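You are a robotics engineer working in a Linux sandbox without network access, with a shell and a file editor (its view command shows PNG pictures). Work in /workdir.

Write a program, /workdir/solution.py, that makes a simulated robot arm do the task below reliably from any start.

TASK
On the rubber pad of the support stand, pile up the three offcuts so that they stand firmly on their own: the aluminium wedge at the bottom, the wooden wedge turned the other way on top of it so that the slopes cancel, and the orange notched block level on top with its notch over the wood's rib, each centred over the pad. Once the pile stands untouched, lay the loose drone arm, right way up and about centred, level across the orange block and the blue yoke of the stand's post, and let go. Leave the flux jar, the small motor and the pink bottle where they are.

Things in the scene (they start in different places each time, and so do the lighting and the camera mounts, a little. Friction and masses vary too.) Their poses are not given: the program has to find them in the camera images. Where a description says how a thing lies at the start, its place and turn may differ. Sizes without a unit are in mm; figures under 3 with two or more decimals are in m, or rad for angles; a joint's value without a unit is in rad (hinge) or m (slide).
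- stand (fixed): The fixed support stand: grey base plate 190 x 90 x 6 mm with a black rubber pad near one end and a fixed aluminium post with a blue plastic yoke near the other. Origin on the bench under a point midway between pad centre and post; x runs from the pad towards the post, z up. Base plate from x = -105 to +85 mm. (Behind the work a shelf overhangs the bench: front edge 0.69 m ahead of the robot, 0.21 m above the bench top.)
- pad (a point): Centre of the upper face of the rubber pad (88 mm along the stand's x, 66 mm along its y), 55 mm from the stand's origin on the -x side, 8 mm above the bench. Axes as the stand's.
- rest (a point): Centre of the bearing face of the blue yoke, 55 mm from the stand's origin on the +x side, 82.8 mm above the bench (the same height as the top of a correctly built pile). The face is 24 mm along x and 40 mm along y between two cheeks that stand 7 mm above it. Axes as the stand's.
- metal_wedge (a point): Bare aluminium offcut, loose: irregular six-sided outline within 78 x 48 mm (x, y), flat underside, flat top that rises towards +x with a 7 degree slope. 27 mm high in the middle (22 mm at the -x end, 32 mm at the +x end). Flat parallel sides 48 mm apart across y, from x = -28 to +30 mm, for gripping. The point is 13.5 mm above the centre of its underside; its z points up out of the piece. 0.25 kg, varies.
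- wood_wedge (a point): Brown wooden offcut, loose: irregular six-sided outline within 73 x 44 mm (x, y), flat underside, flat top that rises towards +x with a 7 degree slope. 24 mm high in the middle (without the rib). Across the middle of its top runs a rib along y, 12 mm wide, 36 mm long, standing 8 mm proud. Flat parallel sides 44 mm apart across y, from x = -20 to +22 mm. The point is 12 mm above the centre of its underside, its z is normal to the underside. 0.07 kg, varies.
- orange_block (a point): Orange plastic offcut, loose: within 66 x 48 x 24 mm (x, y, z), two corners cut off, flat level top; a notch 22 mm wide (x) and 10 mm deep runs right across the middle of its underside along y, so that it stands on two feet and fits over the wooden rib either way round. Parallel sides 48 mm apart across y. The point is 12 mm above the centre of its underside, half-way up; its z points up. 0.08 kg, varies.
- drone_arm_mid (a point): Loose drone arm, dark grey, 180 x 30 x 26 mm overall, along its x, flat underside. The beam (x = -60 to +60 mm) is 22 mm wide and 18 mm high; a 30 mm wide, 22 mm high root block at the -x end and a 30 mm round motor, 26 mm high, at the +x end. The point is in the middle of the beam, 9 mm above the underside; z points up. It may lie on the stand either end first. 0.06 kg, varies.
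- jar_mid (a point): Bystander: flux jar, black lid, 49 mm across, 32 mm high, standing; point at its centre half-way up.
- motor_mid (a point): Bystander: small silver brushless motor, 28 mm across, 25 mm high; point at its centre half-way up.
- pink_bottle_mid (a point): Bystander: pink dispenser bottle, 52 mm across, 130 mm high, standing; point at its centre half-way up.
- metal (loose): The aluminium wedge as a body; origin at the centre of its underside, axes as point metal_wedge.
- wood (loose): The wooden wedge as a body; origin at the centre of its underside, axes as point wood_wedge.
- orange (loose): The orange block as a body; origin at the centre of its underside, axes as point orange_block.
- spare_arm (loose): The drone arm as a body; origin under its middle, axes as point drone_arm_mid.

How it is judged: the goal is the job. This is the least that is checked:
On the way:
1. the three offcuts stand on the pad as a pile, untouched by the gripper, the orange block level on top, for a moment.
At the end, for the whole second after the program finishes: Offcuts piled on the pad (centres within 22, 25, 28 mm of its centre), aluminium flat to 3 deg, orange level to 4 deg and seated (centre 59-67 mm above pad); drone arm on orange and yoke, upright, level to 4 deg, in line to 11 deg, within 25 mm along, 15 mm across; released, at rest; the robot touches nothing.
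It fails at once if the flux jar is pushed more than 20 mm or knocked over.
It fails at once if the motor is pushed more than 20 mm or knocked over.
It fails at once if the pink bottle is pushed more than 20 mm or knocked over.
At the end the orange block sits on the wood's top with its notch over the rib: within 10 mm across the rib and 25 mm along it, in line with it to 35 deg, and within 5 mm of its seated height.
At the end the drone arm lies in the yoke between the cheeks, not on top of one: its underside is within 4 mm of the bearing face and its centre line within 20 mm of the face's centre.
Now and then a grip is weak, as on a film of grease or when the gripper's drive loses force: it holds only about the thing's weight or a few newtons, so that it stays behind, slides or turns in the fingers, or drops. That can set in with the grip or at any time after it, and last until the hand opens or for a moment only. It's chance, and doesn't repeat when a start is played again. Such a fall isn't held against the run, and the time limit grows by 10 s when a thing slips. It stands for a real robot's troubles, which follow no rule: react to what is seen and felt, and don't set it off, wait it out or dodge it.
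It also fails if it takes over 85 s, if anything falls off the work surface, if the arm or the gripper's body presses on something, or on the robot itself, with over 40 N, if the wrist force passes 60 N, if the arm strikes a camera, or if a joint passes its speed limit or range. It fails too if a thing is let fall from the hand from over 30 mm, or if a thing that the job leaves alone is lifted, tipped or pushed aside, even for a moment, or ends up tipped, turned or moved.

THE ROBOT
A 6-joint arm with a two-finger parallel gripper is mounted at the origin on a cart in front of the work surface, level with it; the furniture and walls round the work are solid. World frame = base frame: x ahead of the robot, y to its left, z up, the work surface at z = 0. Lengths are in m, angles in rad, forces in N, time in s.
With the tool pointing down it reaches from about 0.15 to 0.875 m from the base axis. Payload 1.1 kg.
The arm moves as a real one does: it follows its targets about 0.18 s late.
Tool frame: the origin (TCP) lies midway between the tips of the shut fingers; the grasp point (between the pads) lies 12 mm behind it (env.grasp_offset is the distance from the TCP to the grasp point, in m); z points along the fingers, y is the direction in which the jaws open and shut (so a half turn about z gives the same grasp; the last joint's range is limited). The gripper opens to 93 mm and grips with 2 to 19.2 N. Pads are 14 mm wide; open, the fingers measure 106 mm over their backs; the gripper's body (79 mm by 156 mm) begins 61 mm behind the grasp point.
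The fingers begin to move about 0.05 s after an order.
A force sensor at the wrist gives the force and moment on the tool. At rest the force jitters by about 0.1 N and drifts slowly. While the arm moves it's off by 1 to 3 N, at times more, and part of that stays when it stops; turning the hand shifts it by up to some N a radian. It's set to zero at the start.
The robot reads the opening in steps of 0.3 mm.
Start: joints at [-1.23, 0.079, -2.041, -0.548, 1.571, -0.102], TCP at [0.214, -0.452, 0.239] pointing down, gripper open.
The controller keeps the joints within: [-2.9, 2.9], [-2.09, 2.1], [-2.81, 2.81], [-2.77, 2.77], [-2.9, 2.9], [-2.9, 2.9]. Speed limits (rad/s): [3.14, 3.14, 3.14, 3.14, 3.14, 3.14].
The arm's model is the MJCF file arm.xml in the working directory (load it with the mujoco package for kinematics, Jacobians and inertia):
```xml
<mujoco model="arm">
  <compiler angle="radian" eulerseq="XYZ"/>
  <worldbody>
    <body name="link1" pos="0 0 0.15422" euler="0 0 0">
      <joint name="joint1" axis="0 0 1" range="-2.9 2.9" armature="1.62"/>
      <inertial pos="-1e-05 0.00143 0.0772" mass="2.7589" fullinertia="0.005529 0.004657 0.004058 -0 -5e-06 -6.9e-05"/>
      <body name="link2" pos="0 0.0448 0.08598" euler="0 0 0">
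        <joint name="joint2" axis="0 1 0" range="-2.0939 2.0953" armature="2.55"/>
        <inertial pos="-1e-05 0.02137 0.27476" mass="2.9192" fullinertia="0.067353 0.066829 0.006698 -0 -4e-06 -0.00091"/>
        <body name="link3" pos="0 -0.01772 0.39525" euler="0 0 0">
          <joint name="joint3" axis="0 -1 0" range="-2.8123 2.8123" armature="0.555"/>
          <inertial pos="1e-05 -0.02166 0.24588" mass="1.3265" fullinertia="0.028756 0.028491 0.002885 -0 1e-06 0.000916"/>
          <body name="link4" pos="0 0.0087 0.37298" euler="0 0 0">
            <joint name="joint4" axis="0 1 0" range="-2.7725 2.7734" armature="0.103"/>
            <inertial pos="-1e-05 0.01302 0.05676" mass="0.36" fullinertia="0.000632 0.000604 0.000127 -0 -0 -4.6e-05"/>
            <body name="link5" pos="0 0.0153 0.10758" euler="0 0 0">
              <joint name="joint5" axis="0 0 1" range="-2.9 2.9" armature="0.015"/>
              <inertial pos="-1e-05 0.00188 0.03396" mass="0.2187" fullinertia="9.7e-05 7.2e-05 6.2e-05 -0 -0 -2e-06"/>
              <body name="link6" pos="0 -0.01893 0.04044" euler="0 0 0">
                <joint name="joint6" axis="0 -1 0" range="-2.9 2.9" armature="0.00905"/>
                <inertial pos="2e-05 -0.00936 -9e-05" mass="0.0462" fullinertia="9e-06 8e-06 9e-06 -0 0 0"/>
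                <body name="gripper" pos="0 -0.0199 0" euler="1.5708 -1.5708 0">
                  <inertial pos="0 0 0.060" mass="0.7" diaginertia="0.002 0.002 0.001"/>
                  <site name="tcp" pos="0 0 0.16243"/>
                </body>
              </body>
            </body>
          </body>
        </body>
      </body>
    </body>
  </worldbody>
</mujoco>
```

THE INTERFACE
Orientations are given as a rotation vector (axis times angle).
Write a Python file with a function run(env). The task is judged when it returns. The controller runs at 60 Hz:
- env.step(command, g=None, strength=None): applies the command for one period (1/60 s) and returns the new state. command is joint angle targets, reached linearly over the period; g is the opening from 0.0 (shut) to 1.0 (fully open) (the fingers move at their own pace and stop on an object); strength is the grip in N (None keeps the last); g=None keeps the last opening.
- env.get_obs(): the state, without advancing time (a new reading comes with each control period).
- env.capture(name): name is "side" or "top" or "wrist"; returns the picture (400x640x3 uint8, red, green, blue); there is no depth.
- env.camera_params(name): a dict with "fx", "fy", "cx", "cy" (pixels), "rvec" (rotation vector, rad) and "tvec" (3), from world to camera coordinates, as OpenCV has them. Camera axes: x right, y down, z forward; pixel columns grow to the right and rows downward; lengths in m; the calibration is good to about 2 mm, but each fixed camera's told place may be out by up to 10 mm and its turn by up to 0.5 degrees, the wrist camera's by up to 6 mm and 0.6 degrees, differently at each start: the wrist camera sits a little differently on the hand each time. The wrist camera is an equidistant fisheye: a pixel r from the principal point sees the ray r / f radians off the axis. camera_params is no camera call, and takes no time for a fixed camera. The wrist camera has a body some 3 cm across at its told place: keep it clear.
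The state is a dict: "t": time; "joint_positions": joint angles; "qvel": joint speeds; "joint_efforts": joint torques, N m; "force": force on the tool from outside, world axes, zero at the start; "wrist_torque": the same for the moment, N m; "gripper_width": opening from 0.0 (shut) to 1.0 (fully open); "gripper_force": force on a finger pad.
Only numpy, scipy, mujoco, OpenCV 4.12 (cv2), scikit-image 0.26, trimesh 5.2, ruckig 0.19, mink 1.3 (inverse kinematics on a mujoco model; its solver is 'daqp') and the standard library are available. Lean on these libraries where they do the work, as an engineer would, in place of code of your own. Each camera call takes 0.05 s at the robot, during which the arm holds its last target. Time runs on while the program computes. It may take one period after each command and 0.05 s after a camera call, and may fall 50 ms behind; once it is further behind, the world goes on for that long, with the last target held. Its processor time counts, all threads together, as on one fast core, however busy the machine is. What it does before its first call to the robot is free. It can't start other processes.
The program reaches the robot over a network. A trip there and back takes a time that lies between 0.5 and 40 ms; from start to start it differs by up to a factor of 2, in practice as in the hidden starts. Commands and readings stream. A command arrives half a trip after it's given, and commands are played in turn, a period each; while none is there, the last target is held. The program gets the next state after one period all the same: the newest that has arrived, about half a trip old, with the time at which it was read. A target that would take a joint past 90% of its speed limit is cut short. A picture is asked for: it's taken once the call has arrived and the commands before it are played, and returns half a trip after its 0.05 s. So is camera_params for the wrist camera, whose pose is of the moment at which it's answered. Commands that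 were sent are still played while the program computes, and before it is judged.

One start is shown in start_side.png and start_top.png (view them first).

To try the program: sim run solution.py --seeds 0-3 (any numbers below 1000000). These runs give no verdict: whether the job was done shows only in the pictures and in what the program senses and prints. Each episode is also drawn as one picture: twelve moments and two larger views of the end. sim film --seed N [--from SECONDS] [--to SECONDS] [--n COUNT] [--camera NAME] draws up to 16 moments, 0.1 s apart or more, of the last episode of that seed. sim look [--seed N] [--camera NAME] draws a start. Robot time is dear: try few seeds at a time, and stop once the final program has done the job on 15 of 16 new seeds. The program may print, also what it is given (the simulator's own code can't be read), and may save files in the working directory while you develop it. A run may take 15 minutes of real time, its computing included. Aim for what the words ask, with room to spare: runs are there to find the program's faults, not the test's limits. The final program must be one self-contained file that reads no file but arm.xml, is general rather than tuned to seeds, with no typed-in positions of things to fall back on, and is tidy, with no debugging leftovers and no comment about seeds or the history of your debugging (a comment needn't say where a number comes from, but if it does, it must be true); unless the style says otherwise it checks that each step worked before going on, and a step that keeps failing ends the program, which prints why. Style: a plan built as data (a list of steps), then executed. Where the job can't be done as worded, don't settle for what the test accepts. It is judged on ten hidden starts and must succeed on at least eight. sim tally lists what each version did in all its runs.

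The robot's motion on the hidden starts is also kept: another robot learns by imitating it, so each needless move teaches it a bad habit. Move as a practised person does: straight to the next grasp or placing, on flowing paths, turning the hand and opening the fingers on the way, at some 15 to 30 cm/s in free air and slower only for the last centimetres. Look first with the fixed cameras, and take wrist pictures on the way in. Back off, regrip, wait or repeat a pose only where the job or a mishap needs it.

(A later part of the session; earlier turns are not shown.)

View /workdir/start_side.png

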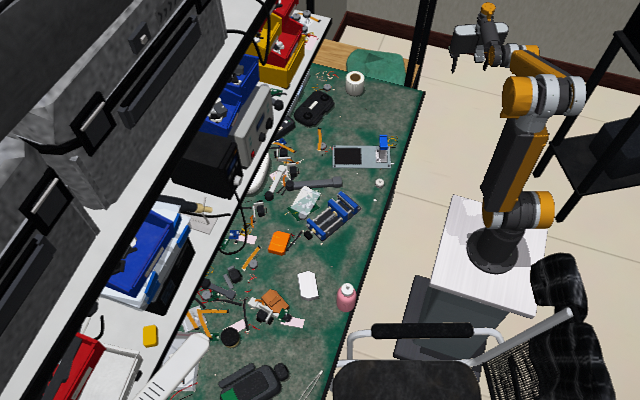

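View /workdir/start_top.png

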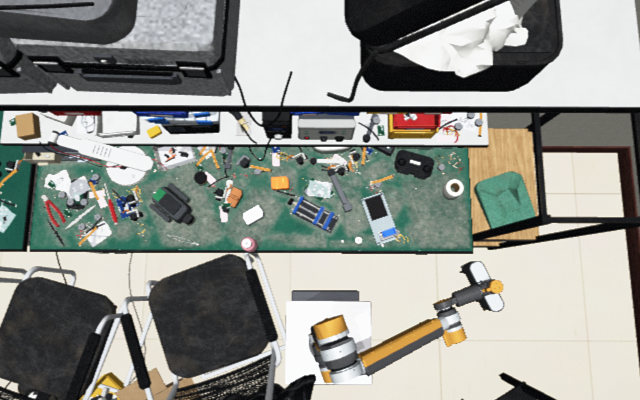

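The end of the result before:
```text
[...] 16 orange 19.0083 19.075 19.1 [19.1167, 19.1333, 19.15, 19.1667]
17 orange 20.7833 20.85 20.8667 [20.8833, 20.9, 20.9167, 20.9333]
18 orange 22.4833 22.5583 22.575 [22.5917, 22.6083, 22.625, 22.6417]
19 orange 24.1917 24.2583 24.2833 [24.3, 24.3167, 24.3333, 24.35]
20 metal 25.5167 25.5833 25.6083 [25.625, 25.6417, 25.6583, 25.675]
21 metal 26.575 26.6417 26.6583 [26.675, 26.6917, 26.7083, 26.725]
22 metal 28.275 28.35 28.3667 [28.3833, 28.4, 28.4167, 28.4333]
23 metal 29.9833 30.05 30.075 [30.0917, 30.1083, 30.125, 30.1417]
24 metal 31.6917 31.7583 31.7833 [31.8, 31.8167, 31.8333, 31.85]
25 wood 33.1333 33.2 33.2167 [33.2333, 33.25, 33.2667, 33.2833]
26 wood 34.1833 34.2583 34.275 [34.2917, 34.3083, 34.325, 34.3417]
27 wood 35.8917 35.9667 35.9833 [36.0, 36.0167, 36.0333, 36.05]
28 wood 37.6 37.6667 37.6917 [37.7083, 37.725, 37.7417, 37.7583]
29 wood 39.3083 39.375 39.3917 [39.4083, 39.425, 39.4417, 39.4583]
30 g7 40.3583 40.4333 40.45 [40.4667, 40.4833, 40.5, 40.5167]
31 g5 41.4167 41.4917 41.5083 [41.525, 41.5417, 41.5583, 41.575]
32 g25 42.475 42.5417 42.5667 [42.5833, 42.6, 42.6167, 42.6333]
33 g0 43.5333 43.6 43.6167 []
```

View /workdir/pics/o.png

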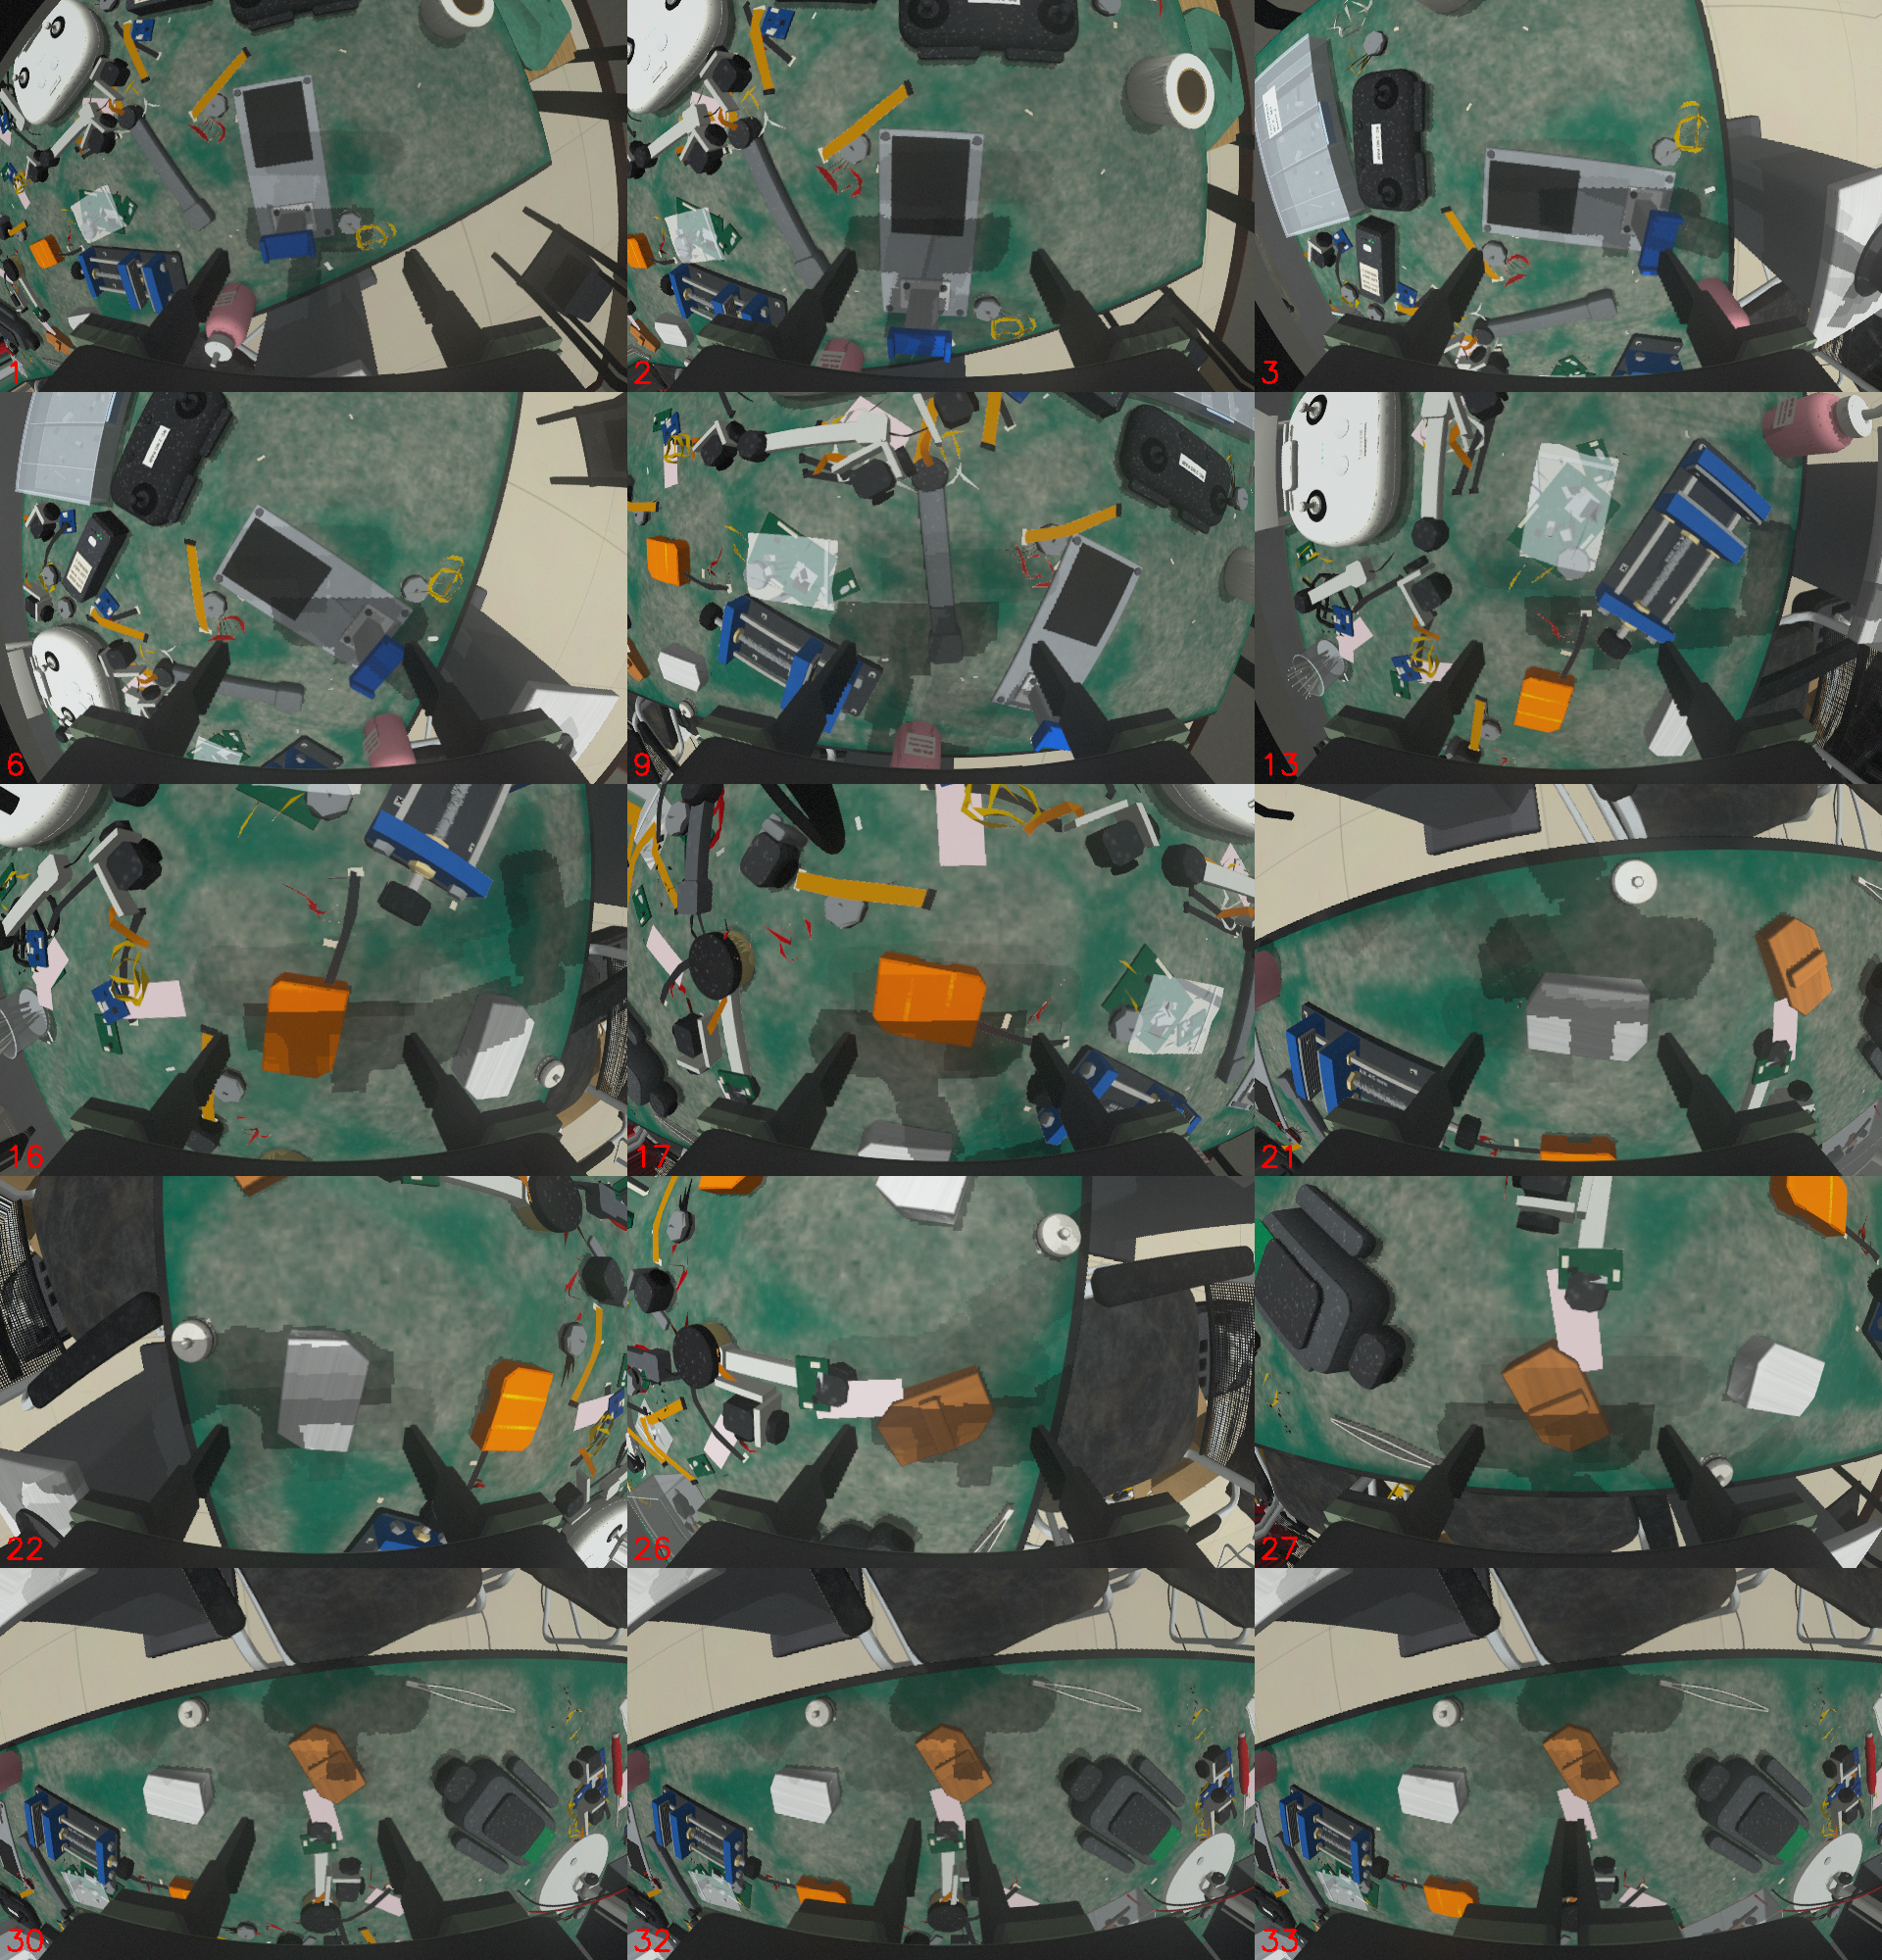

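```bash
cd /workdir; cat > dev/a1.py <<'E'
import pickle,cv2,numpy as np,sys
sys.path.insert(0,'dev')
from survey import fk,Ro
np.set_printoptions(precision=4,suppress=True,linewidth=170)
log,pics=pickle.load(open('data/survey.pkl','rb'))
def rect(p,c,yaw,zf,half=(.06,.045),res=.00025):
    X,Y=np.meshgrid(np.arange(-half[0],half[0]-1e-9,res),np.arange(half[1],-half[1]+1e-9,-res))
    P=np.stack([X,Y,zf(X)],-1)@Ro.from_euler('z',yaw).as_matrix().T+[c[0],c[1],0]
    cp=p['cp'];P=P@cv2.Rodrigues(cp['rvec'])[0].T+cp['tvec'];r=np.hypot(P[...,0],P[...,1]);k=np.arctan2(r,P[...,2])/r*cp['fx']
    im=cv2.remap(p['im'],(P[...,0]*k+cp['cx']).astype('f4'),(P[...,1]*k+cp['cy']).astype('f4'),cv2.INTER_CUBIC)
    return im
if __name__=='__main__':
    rows=[np.hstack([rect(pics[i],(.572,.215),1.48,lambda x:x*0+.024) for i in range(16,20)]),
    np.hstack([rect(pics[i],(.43,.24),1.42,lambda x:x*0+.027) for i in range(21,25)]),
    np.hstack([rect(pics[i],(.42,.404),.55,lambda x:x*0+.024) for i in range(26,30)]),
    np.hstack([rect(pics[i],(.55,-.1),.1,lambda x:x*0+.02,(.12,.04)) for i in (8,9)]),
    np.hstack([rect(pics[i],(.48,-.23),2.8,lambda x:x*0+.006,(.12,.065)) for i in (3,7)])]
    cv2.imwrite('pics/o.png',cv2.convertScaleAbs(np.vstack(rows)[...,::-1],alpha=1.25))
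    for p in pics:
        if p['cp'] is None or not p['k']: continue
        q,o=log[p['k']-1];a=fk(q);b=fk(p['o2']['joint_positions']);cp=p['cp'];R=cv2.Rodrigues(cp['rvec'])[0]
        print(p['tag'],(b[0]-a[0])*1e3,(o['joint_positions']-q)*1e3,b[1].T@(-R.T@cp['tvec']-b[0])*1e3,Ro.from_matrix(b[1].T@R.T).as_rotvec(),o['force'].round(2))
    for k in list(range(0,125,5))+list(range(pics[12]['k']-5,pics[12]['k']+25)):
        q,o=log[k];print(k,round(o['t'],3),fk(q)[0],fk(o['joint_positions'])[0],o['qvel'][0].round(3),o['force'].round(2))
    print([round(l[1]['gripper_width'],3) for l in log[pics[29]['k']:pics[29]['k']+40]])
E
python dev/a1.py
```

View /workdir/pics/o.png

```text
stand [-0.1569 -0.1675  0.0558] [-0.6669 -0.4113 -0.2704  0.0176  0.01    0.0387] [  74.9695    0.5076 -141.5586] [-0.2292 -0.2283  1.5586] [0.32 0.08 0.23]
stand [ 0.0029 -0.1889  0.7374] [-0.3677 -1.9691 -0.2251  0.33    0.0098  0.3646] [  74.9725    0.4967 -141.5548] [-0.2292 -0.2283  1.5586] [ 0.06 -0.15  0.14]
stand [ 0.1965  0.036  -0.0585] [ 0.489   0.7516  0.5575 -0.3434 -0.0075 -0.7641] [  74.9732    0.4965 -141.5538] [-0.2292 -0.2283  1.5586] [-0.31 -0.05 -0.23]
stand [ 0.0331 -0.0171  0.0089] [ 0.0086  0.0502  0.0664 -0.0616 -0.0045 -0.9095] [  74.9715    0.4973 -141.5543] [-0.2292 -0.2283  1.5586] [-0.7   0.35 -0.2 ]
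stand [-0.1042  0.0723 -0.1323] [ 0.0082  0.0485 -0.2103  0.1236  0.0165  0.0853] [  74.9721    0.4973 -141.5545] [-0.2292 -0.2283  1.5586] [0.29 0.72 0.01]
arm [-0.1587 -0.5091  0.1414] [-1.4075 -0.7178 -0.3607  0.1251  0.0162  0.0298] [  74.9726    0.497  -141.554 ] [-0.2292 -0.2283  1.5586] [0.03 0.71 0.  ]
arm [-0.0186 -0.0463  0.0121] [-0.0922 -0.046  -0.0337 -0.0003  0.0094 -0.7696] [  74.973     0.4973 -141.5549] [-0.2292 -0.2283  1.5586] [0.52 0.02 0.19]
arm [0.0082 0.1018 0.0121] [ 0.1826 -0.0436 -0.034  -0.0035 -0.003  -0.64  ] [  74.9722    0.4951 -141.554 ] [-0.2292 -0.2283  1.5586] [-0.28 -0.21  0.24]
orange [-0.0765  0.1749  0.0124] [ 0.5936 -0.0675 -0.0686 -0.0185 -0.0082 -0.1629] [  74.9727    0.497  -141.5542] [-0.2292 -0.2283  1.5586] [-0.33 -0.16 -0.05]
orange [0.2677 0.0287 0.5644] [-0.0699 -1.1747  0.5149  0.4193 -0.008   0.0263] [  74.9706    0.4904 -141.5776] [-0.2292 -0.2284  1.5586] [-0.44  0.12 -0.08]
orange [ 0.0643 -0.0252  0.0871] [-0.0701 -0.1035  0.0581 -0.0044  0.0046  0.7079] [  74.9723    0.4977 -141.5526] [-0.2292 -0.2283  1.5586] [0.61 0.13 0.1 ]
orange [-0.1226 -0.0764 -0.2327] [-0.0706  0.178  -0.0822  0.0084  0.0186  0.6389] [  74.9738    0.4969 -141.5541] [-0.2292 -0.2283  1.5586] [-0.14  0.46 -0.16]
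orange [-0.1243 -0.0773 -0.2357] [-0.07    0.2687 -0.1857  0.0053  0.007   0.6319] [  74.9725    0.4963 -141.5546] [-0.2292 -0.2283  1.5586] [-0.63  0.55  0.27]
metal [ 0.1975 -0.2045 -0.366 ] [-0.8111  1.6365  0.5793 -0.3342  0.0088 -0.2534] [  74.9599    0.4933 -141.54  ] [-0.2292 -0.2283  1.5586] [-0.49  0.62  0.17]
metal [0.2147 0.105  0.589 ] [ 0.0241 -1.7647  0.2286  0.6011  0.0079 -0.0176] [  74.9733    0.4973 -141.5539] [-0.2292 -0.2283  1.5586] [-0.72  0.92 -0.05]
metal [0.033  0.0312 0.0841] [ 0.023  -0.1521  0.0294 -0.0019  0.0174 -0.6375] [  74.9724    0.4975 -141.5542] [-0.2292 -0.2283  1.5586] [0.12 0.79 0.21]
metal [-0.0369 -0.0021 -0.1262] [ 0.0245  0.2785  0.0289 -0.0107  0.004  -0.6329] [  74.9728    0.4968 -141.5535] [-0.2292 -0.2283  1.5586] [ 0.24 -0.01  0.4 ]
metal [-0.0373 -0.005  -0.1274] [ 0.0264  0.2799  0.0284 -0.0079 -0.0108 -0.6317] [  74.9725    0.4953 -141.5531] [-0.2292 -0.2283  1.5586] [-0.12 -0.02  0.32]
wood [ 0.1368 -0.4043 -0.0903] [-0.9443 -0.2472 -0.7853 -0.2728 -0.0066 -0.1425] [  74.9719    0.497  -141.5547] [-0.2292 -0.2283  1.5586] [-0.32 -0.35  0.08]
wood [0.2231 0.1613 0.5594] [-0.0222 -1.2341  0.5208  0.4599 -0.0055  0.0163] [  74.9734    0.4969 -141.5539] [-0.2292 -0.2283  1.5586] [-0.39 -0.14  0.06]
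wood [0.0509 0.0221 0.0861] [-0.0245 -0.1108  0.0631 -0.0065  0.0006  0.7644] [  74.9728    0.4959 -141.5551] [-0.2292 -0.2283  1.5586] [0.18 0.2  0.25]
wood [-0.0963 -0.0919 -0.2093] [-0.0234  0.2611 -0.1733  0.0036  0.0164  0.6408] [  74.9728    0.4976 -141.5521] [-0.2292 -0.2284  1.5586] [ 0.13  0.62 -0.02]
wood [-0.0999 -0.0947 -0.214 ] [-0.0242  0.2596 -0.1724  0.008   0.011   0.6323] [  74.9727    0.497  -141.5542] [-0.2292 -0.2283  1.5586] [-0.76  0.84  0.16]
g7 [-0.3193 -0.0752 -0.8734] [ 0.24    1.8474 -0.9065 -0.7757  0.0114  0.0078] [  74.9736    0.4968 -141.5544] [-0.2292 -0.2283  1.5586] [-0.46  0.64  0.32]
g5 [-0.0991  0.1022 -0.0008] [ 0.2406  0.0026 -0.0039 -0.0001  0.0116  0.0089] [  74.9731    0.4969 -141.5533] [-0.2292 -0.2283  1.5586] [-0.44  0.52 -0.15]
g25 [-0.099   0.1034 -0.0004] [ 0.2398  0.0016 -0.0005 -0.0017  0.0097 -0.0961] [  74.9725    0.4963 -141.5542] [-0.2292 -0.2283  1.5586] [-0.34  0.56 -0.15]
g0 [-0.0993  0.1021 -0.0005] [ 0.2415 -0.0007 -0.001  -0.0014  0.0122 -0.0942] [  74.9728    0.4976 -141.5541] [-0.2292 -0.2283  1.5586] [-0.31  0.6  -0.23]
0 0.1 [ 0.214  -0.4512  0.2376] [ 0.214  -0.4512  0.2376] 0.0 [0.01 0.08 0.  ]
5 0.183 [ 0.2146 -0.4507  0.2375] [ 0.214  -0.4512  0.2376] 0.0 [ 0.16  0.07 -0.03]
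10 0.267 [ 0.2171 -0.4488  0.2371] [ 0.2141 -0.4514  0.2376] 0.001 [ 0.15 -0.16  0.34]
15 0.35 [ 0.2226 -0.4444  0.2363] [ 0.2147 -0.4507  0.2371] 0.045 [-0.21 -0.17  0.34]
20 0.433 [ 0.2318 -0.4372  0.235 ] [ 0.2174 -0.4484  0.2364] 0.117 [-0.43  0.04  0.1 ]
25 0.517 [ 0.2448 -0.427   0.2331] [ 0.2229 -0.4442  0.2357] 0.211 [-0.17  0.25 -0.63]
30 0.6 [ 0.2615 -0.4139  0.2306] [ 0.2319 -0.4373  0.2346] 0.318 [ 0.36  0.18 -0.24]
35 0.683 [ 0.2813 -0.3983  0.2277] [ 0.2443 -0.4277  0.233 ] 0.425 [-1.18  0.24 -0.05]
40 0.767 [ 0.3035 -0.3808  0.2244] [ 0.2602 -0.4155  0.2307] 0.532 [-0.68 -0.98  0.37]
45 0.85 [ 0.3274 -0.3621  0.2209] [ 0.2791 -0.401   0.2282] 0.625 [-0.24 -0.22 -0.67]
50 0.933 [ 0.3518 -0.3429  0.2174] [ 0.3005 -0.3845  0.2262] 0.696 [-0.12 -0.22 -0.49]
55 1.017 [ 0.3758 -0.324   0.2138] [ 0.3236 -0.3667  0.2233] 0.736 [ 0.1  -1.51  0.39]
60 1.1 [ 0.3985 -0.3062  0.2105] [ 0.3469 -0.3475  0.2191] 0.742 [ 0.3  -0.19  0.05]
65 1.183 [ 0.4188 -0.2902  0.2075] [ 0.3701 -0.3287  0.2152] 0.713 [-0.38 -0.8  -1.21]
70 1.267 [ 0.4362 -0.2766  0.205 ] [ 0.3924 -0.311   0.2119] 0.653 [-0.32 -0.21  0.32]
75 1.35 [ 0.4499 -0.2658  0.2029] [ 0.4126 -0.2948  0.2089] 0.57 [ 0.54 -0.14 -1.06]
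80 1.433 [ 0.4599 -0.258   0.2015] [ 0.4301 -0.2807  0.2062] 0.47 [0.93 1.04 0.85]
85 1.517 [ 0.4661 -0.253   0.2006] [ 0.4442 -0.2692  0.204 ] 0.361 [ 1.36 -0.36  0.29]
90 1.6 [ 0.4692 -0.2507  0.2001] [ 0.4549 -0.2605  0.2023] 0.251 [0.8  0.41 0.03]
95 1.683 [ 0.47 -0.25  0.2 ] [ 0.4621 -0.255   0.2012] 0.149 [ 0.25  0.13 -0.01]
100 1.767 [ 0.47 -0.25  0.2 ] [ 0.4663 -0.2521  0.2006] 0.072 [0.37 0.29 0.03]
105 1.85 [ 0.47 -0.25  0.2 ] [ 0.4682 -0.2509  0.2003] 0.028 [0.15 0.21 0.1 ]
110 1.933 [ 0.47 -0.25  0.2 ] [ 0.4691 -0.2506  0.2002] 0.01 [0.44 0.25 0.01]
115 2.017 [ 0.47 -0.25  0.2 ] [ 0.4694 -0.2504  0.2002] 0.005 [ 0.31  0.17 -0.18]
120 2.1 [ 0.47 -0.25  0.2 ] [ 0.4696 -0.2503  0.2001] 0.004 [ 0.25  0.13 -0.11]
884 15.758 [ 0.5547 -0.0254  0.12  ] [ 0.5523 -0.0687  0.1193] 0.33 [-0.25 -0.82  0.46]
885 15.775 [ 0.5551 -0.0201  0.12  ] [ 0.5526 -0.0655  0.1194] 0.354 [-0.58 -0.4  -0.01]
886 15.792 [ 0.5554 -0.0147  0.12  ] [ 0.5528 -0.0621  0.1195] 0.376 [-0.37  0.23 -0.1 ]
887 15.808 [ 0.5558 -0.0091  0.12  ] [ 0.5531 -0.0585  0.1195] 0.398 [-0.32 -0.23 -0.34]
888 15.825 [ 0.5561 -0.0035  0.12  ] [ 0.5534 -0.0548  0.1195] 0.419 [-1.08 -0.58 -0.43]
889 15.908 [0.5565 0.0023 0.12  ] [ 0.5549 -0.0334  0.1197] 0.468 [ 0.71  0.69 -0.25]
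890 15.925 [0.5569 0.0082 0.12  ] [ 0.5552 -0.0292  0.1196] 0.439 [ 0.87  0.44 -0.48]
891 15.942 [0.5572 0.0142 0.12  ] [ 0.5553 -0.0253  0.1196] 0.4 [ 0.19  0.39 -0.57]
892 15.958 [0.5576 0.0202 0.12  ] [ 0.5555 -0.0217  0.1197] 0.371 [ 0.7  -0.21 -0.53]
893 15.975 [0.558  0.0263 0.12  ] [ 0.5556 -0.0184  0.1196] 0.36 [ 0.07 -0.1   0.04]
894 15.992 [0.5584 0.0325 0.12  ] [ 0.5557 -0.015   0.1196] 0.363 [-0.11 -0.52 -0.04]
895 16.008 [0.5588 0.0387 0.12  ] [ 0.5558 -0.0116  0.1196] 0.378 [ 0.23 -0.36 -0.14]
896 16.025 [0.5592 0.0449 0.12  ] [ 0.5559 -0.008   0.1197] 0.4 [-0.81 -0.41 -0.36]
897 16.042 [0.5596 0.0512 0.12  ] [ 0.5561 -0.0042  0.1198] 0.427 [ 0.92 -0.63  0.02]
898 16.058 [0.56   0.0575 0.12  ] [ 0.5563 -0.0002  0.1199] 0.456 [ 0.27 -0.48  0.  ]
899 16.075 [0.5604 0.0638 0.12  ] [0.5567 0.0042 0.1201] 0.485 [ 0.48 -1.06  0.72]
900 16.092 [0.5608 0.0701 0.12  ] [0.557  0.0088 0.1203] 0.512 [ 0.35 -0.9   0.67]
901 16.108 [0.5612 0.0763 0.12  ] [0.5574 0.0136 0.1204] 0.535 [ 1.04 -0.12 -0.37]
902 16.125 [0.5616 0.0825 0.12  ] [0.5578 0.0186 0.1205] 0.558 [ 0.72 -0.32 -0.53]
903 16.142 [0.562  0.0887 0.12  ] [0.5582 0.0239 0.1206] 0.576 [ 0.74 -0.61  0.03]
904 16.158 [0.5624 0.0948 0.12  ] [0.5586 0.0293 0.1207] 0.592 [-0.38  0.41  0.67]
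905 16.175 [0.5628 0.1008 0.12  ] [0.5591 0.0348 0.1208] 0.606 [-0.6  -0.07  0.27]
906 16.192 [0.5631 0.1068 0.12  ] [0.5595 0.0405 0.1208] 0.616 [-1.29 -0.42  0.96]
907 16.208 [0.5635 0.1127 0.12  ] [0.5599 0.0463 0.1208] 0.624 [-1.03 -0.38  0.81]
908 16.225 [0.5639 0.1185 0.12  ] [0.5603 0.0521 0.1208] 0.629 [-1.15 -0.94  0.12]
909 16.242 [0.5642 0.1241 0.12  ] [0.5607 0.058  0.1209] 0.632 [-1.39 -1.09 -0.02]
910 16.258 [0.5646 0.1297 0.12  ] [0.5611 0.064  0.1209] 0.634 [-0.89 -1.14  0.05]
911 16.275 [0.5649 0.1351 0.12  ] [0.5615 0.07   0.1209] 0.633 [-0.85 -0.26 -0.34]
912 16.292 [0.5653 0.1404 0.12  ] [0.5619 0.0759 0.1209] 0.631 [-1.23  0.53 -0.29]
913 16.308 [0.5656 0.1455 0.12  ] [0.5623 0.0819 0.1209] 0.627 [-0.67  0.22  0.29]
[0.999, 0.999, 0.999, 0.999, 0.989, 0.963, 0.931, 0.892, 0.85, 0.805, 0.776, 0.753, 0.737, 0.727, 0.718, 0.714, 0.708, 0.708, 0.705, 0.705, 0.701, 0.701, 0.701, 0.701, 0.701, 0.701, 0.701, 0.701, 0.701, 0.701, 0.701, 0.701, 0.701, 0.701, 0.701, 0.701, 0.701, 0.701, 0.701, 0.701]
```

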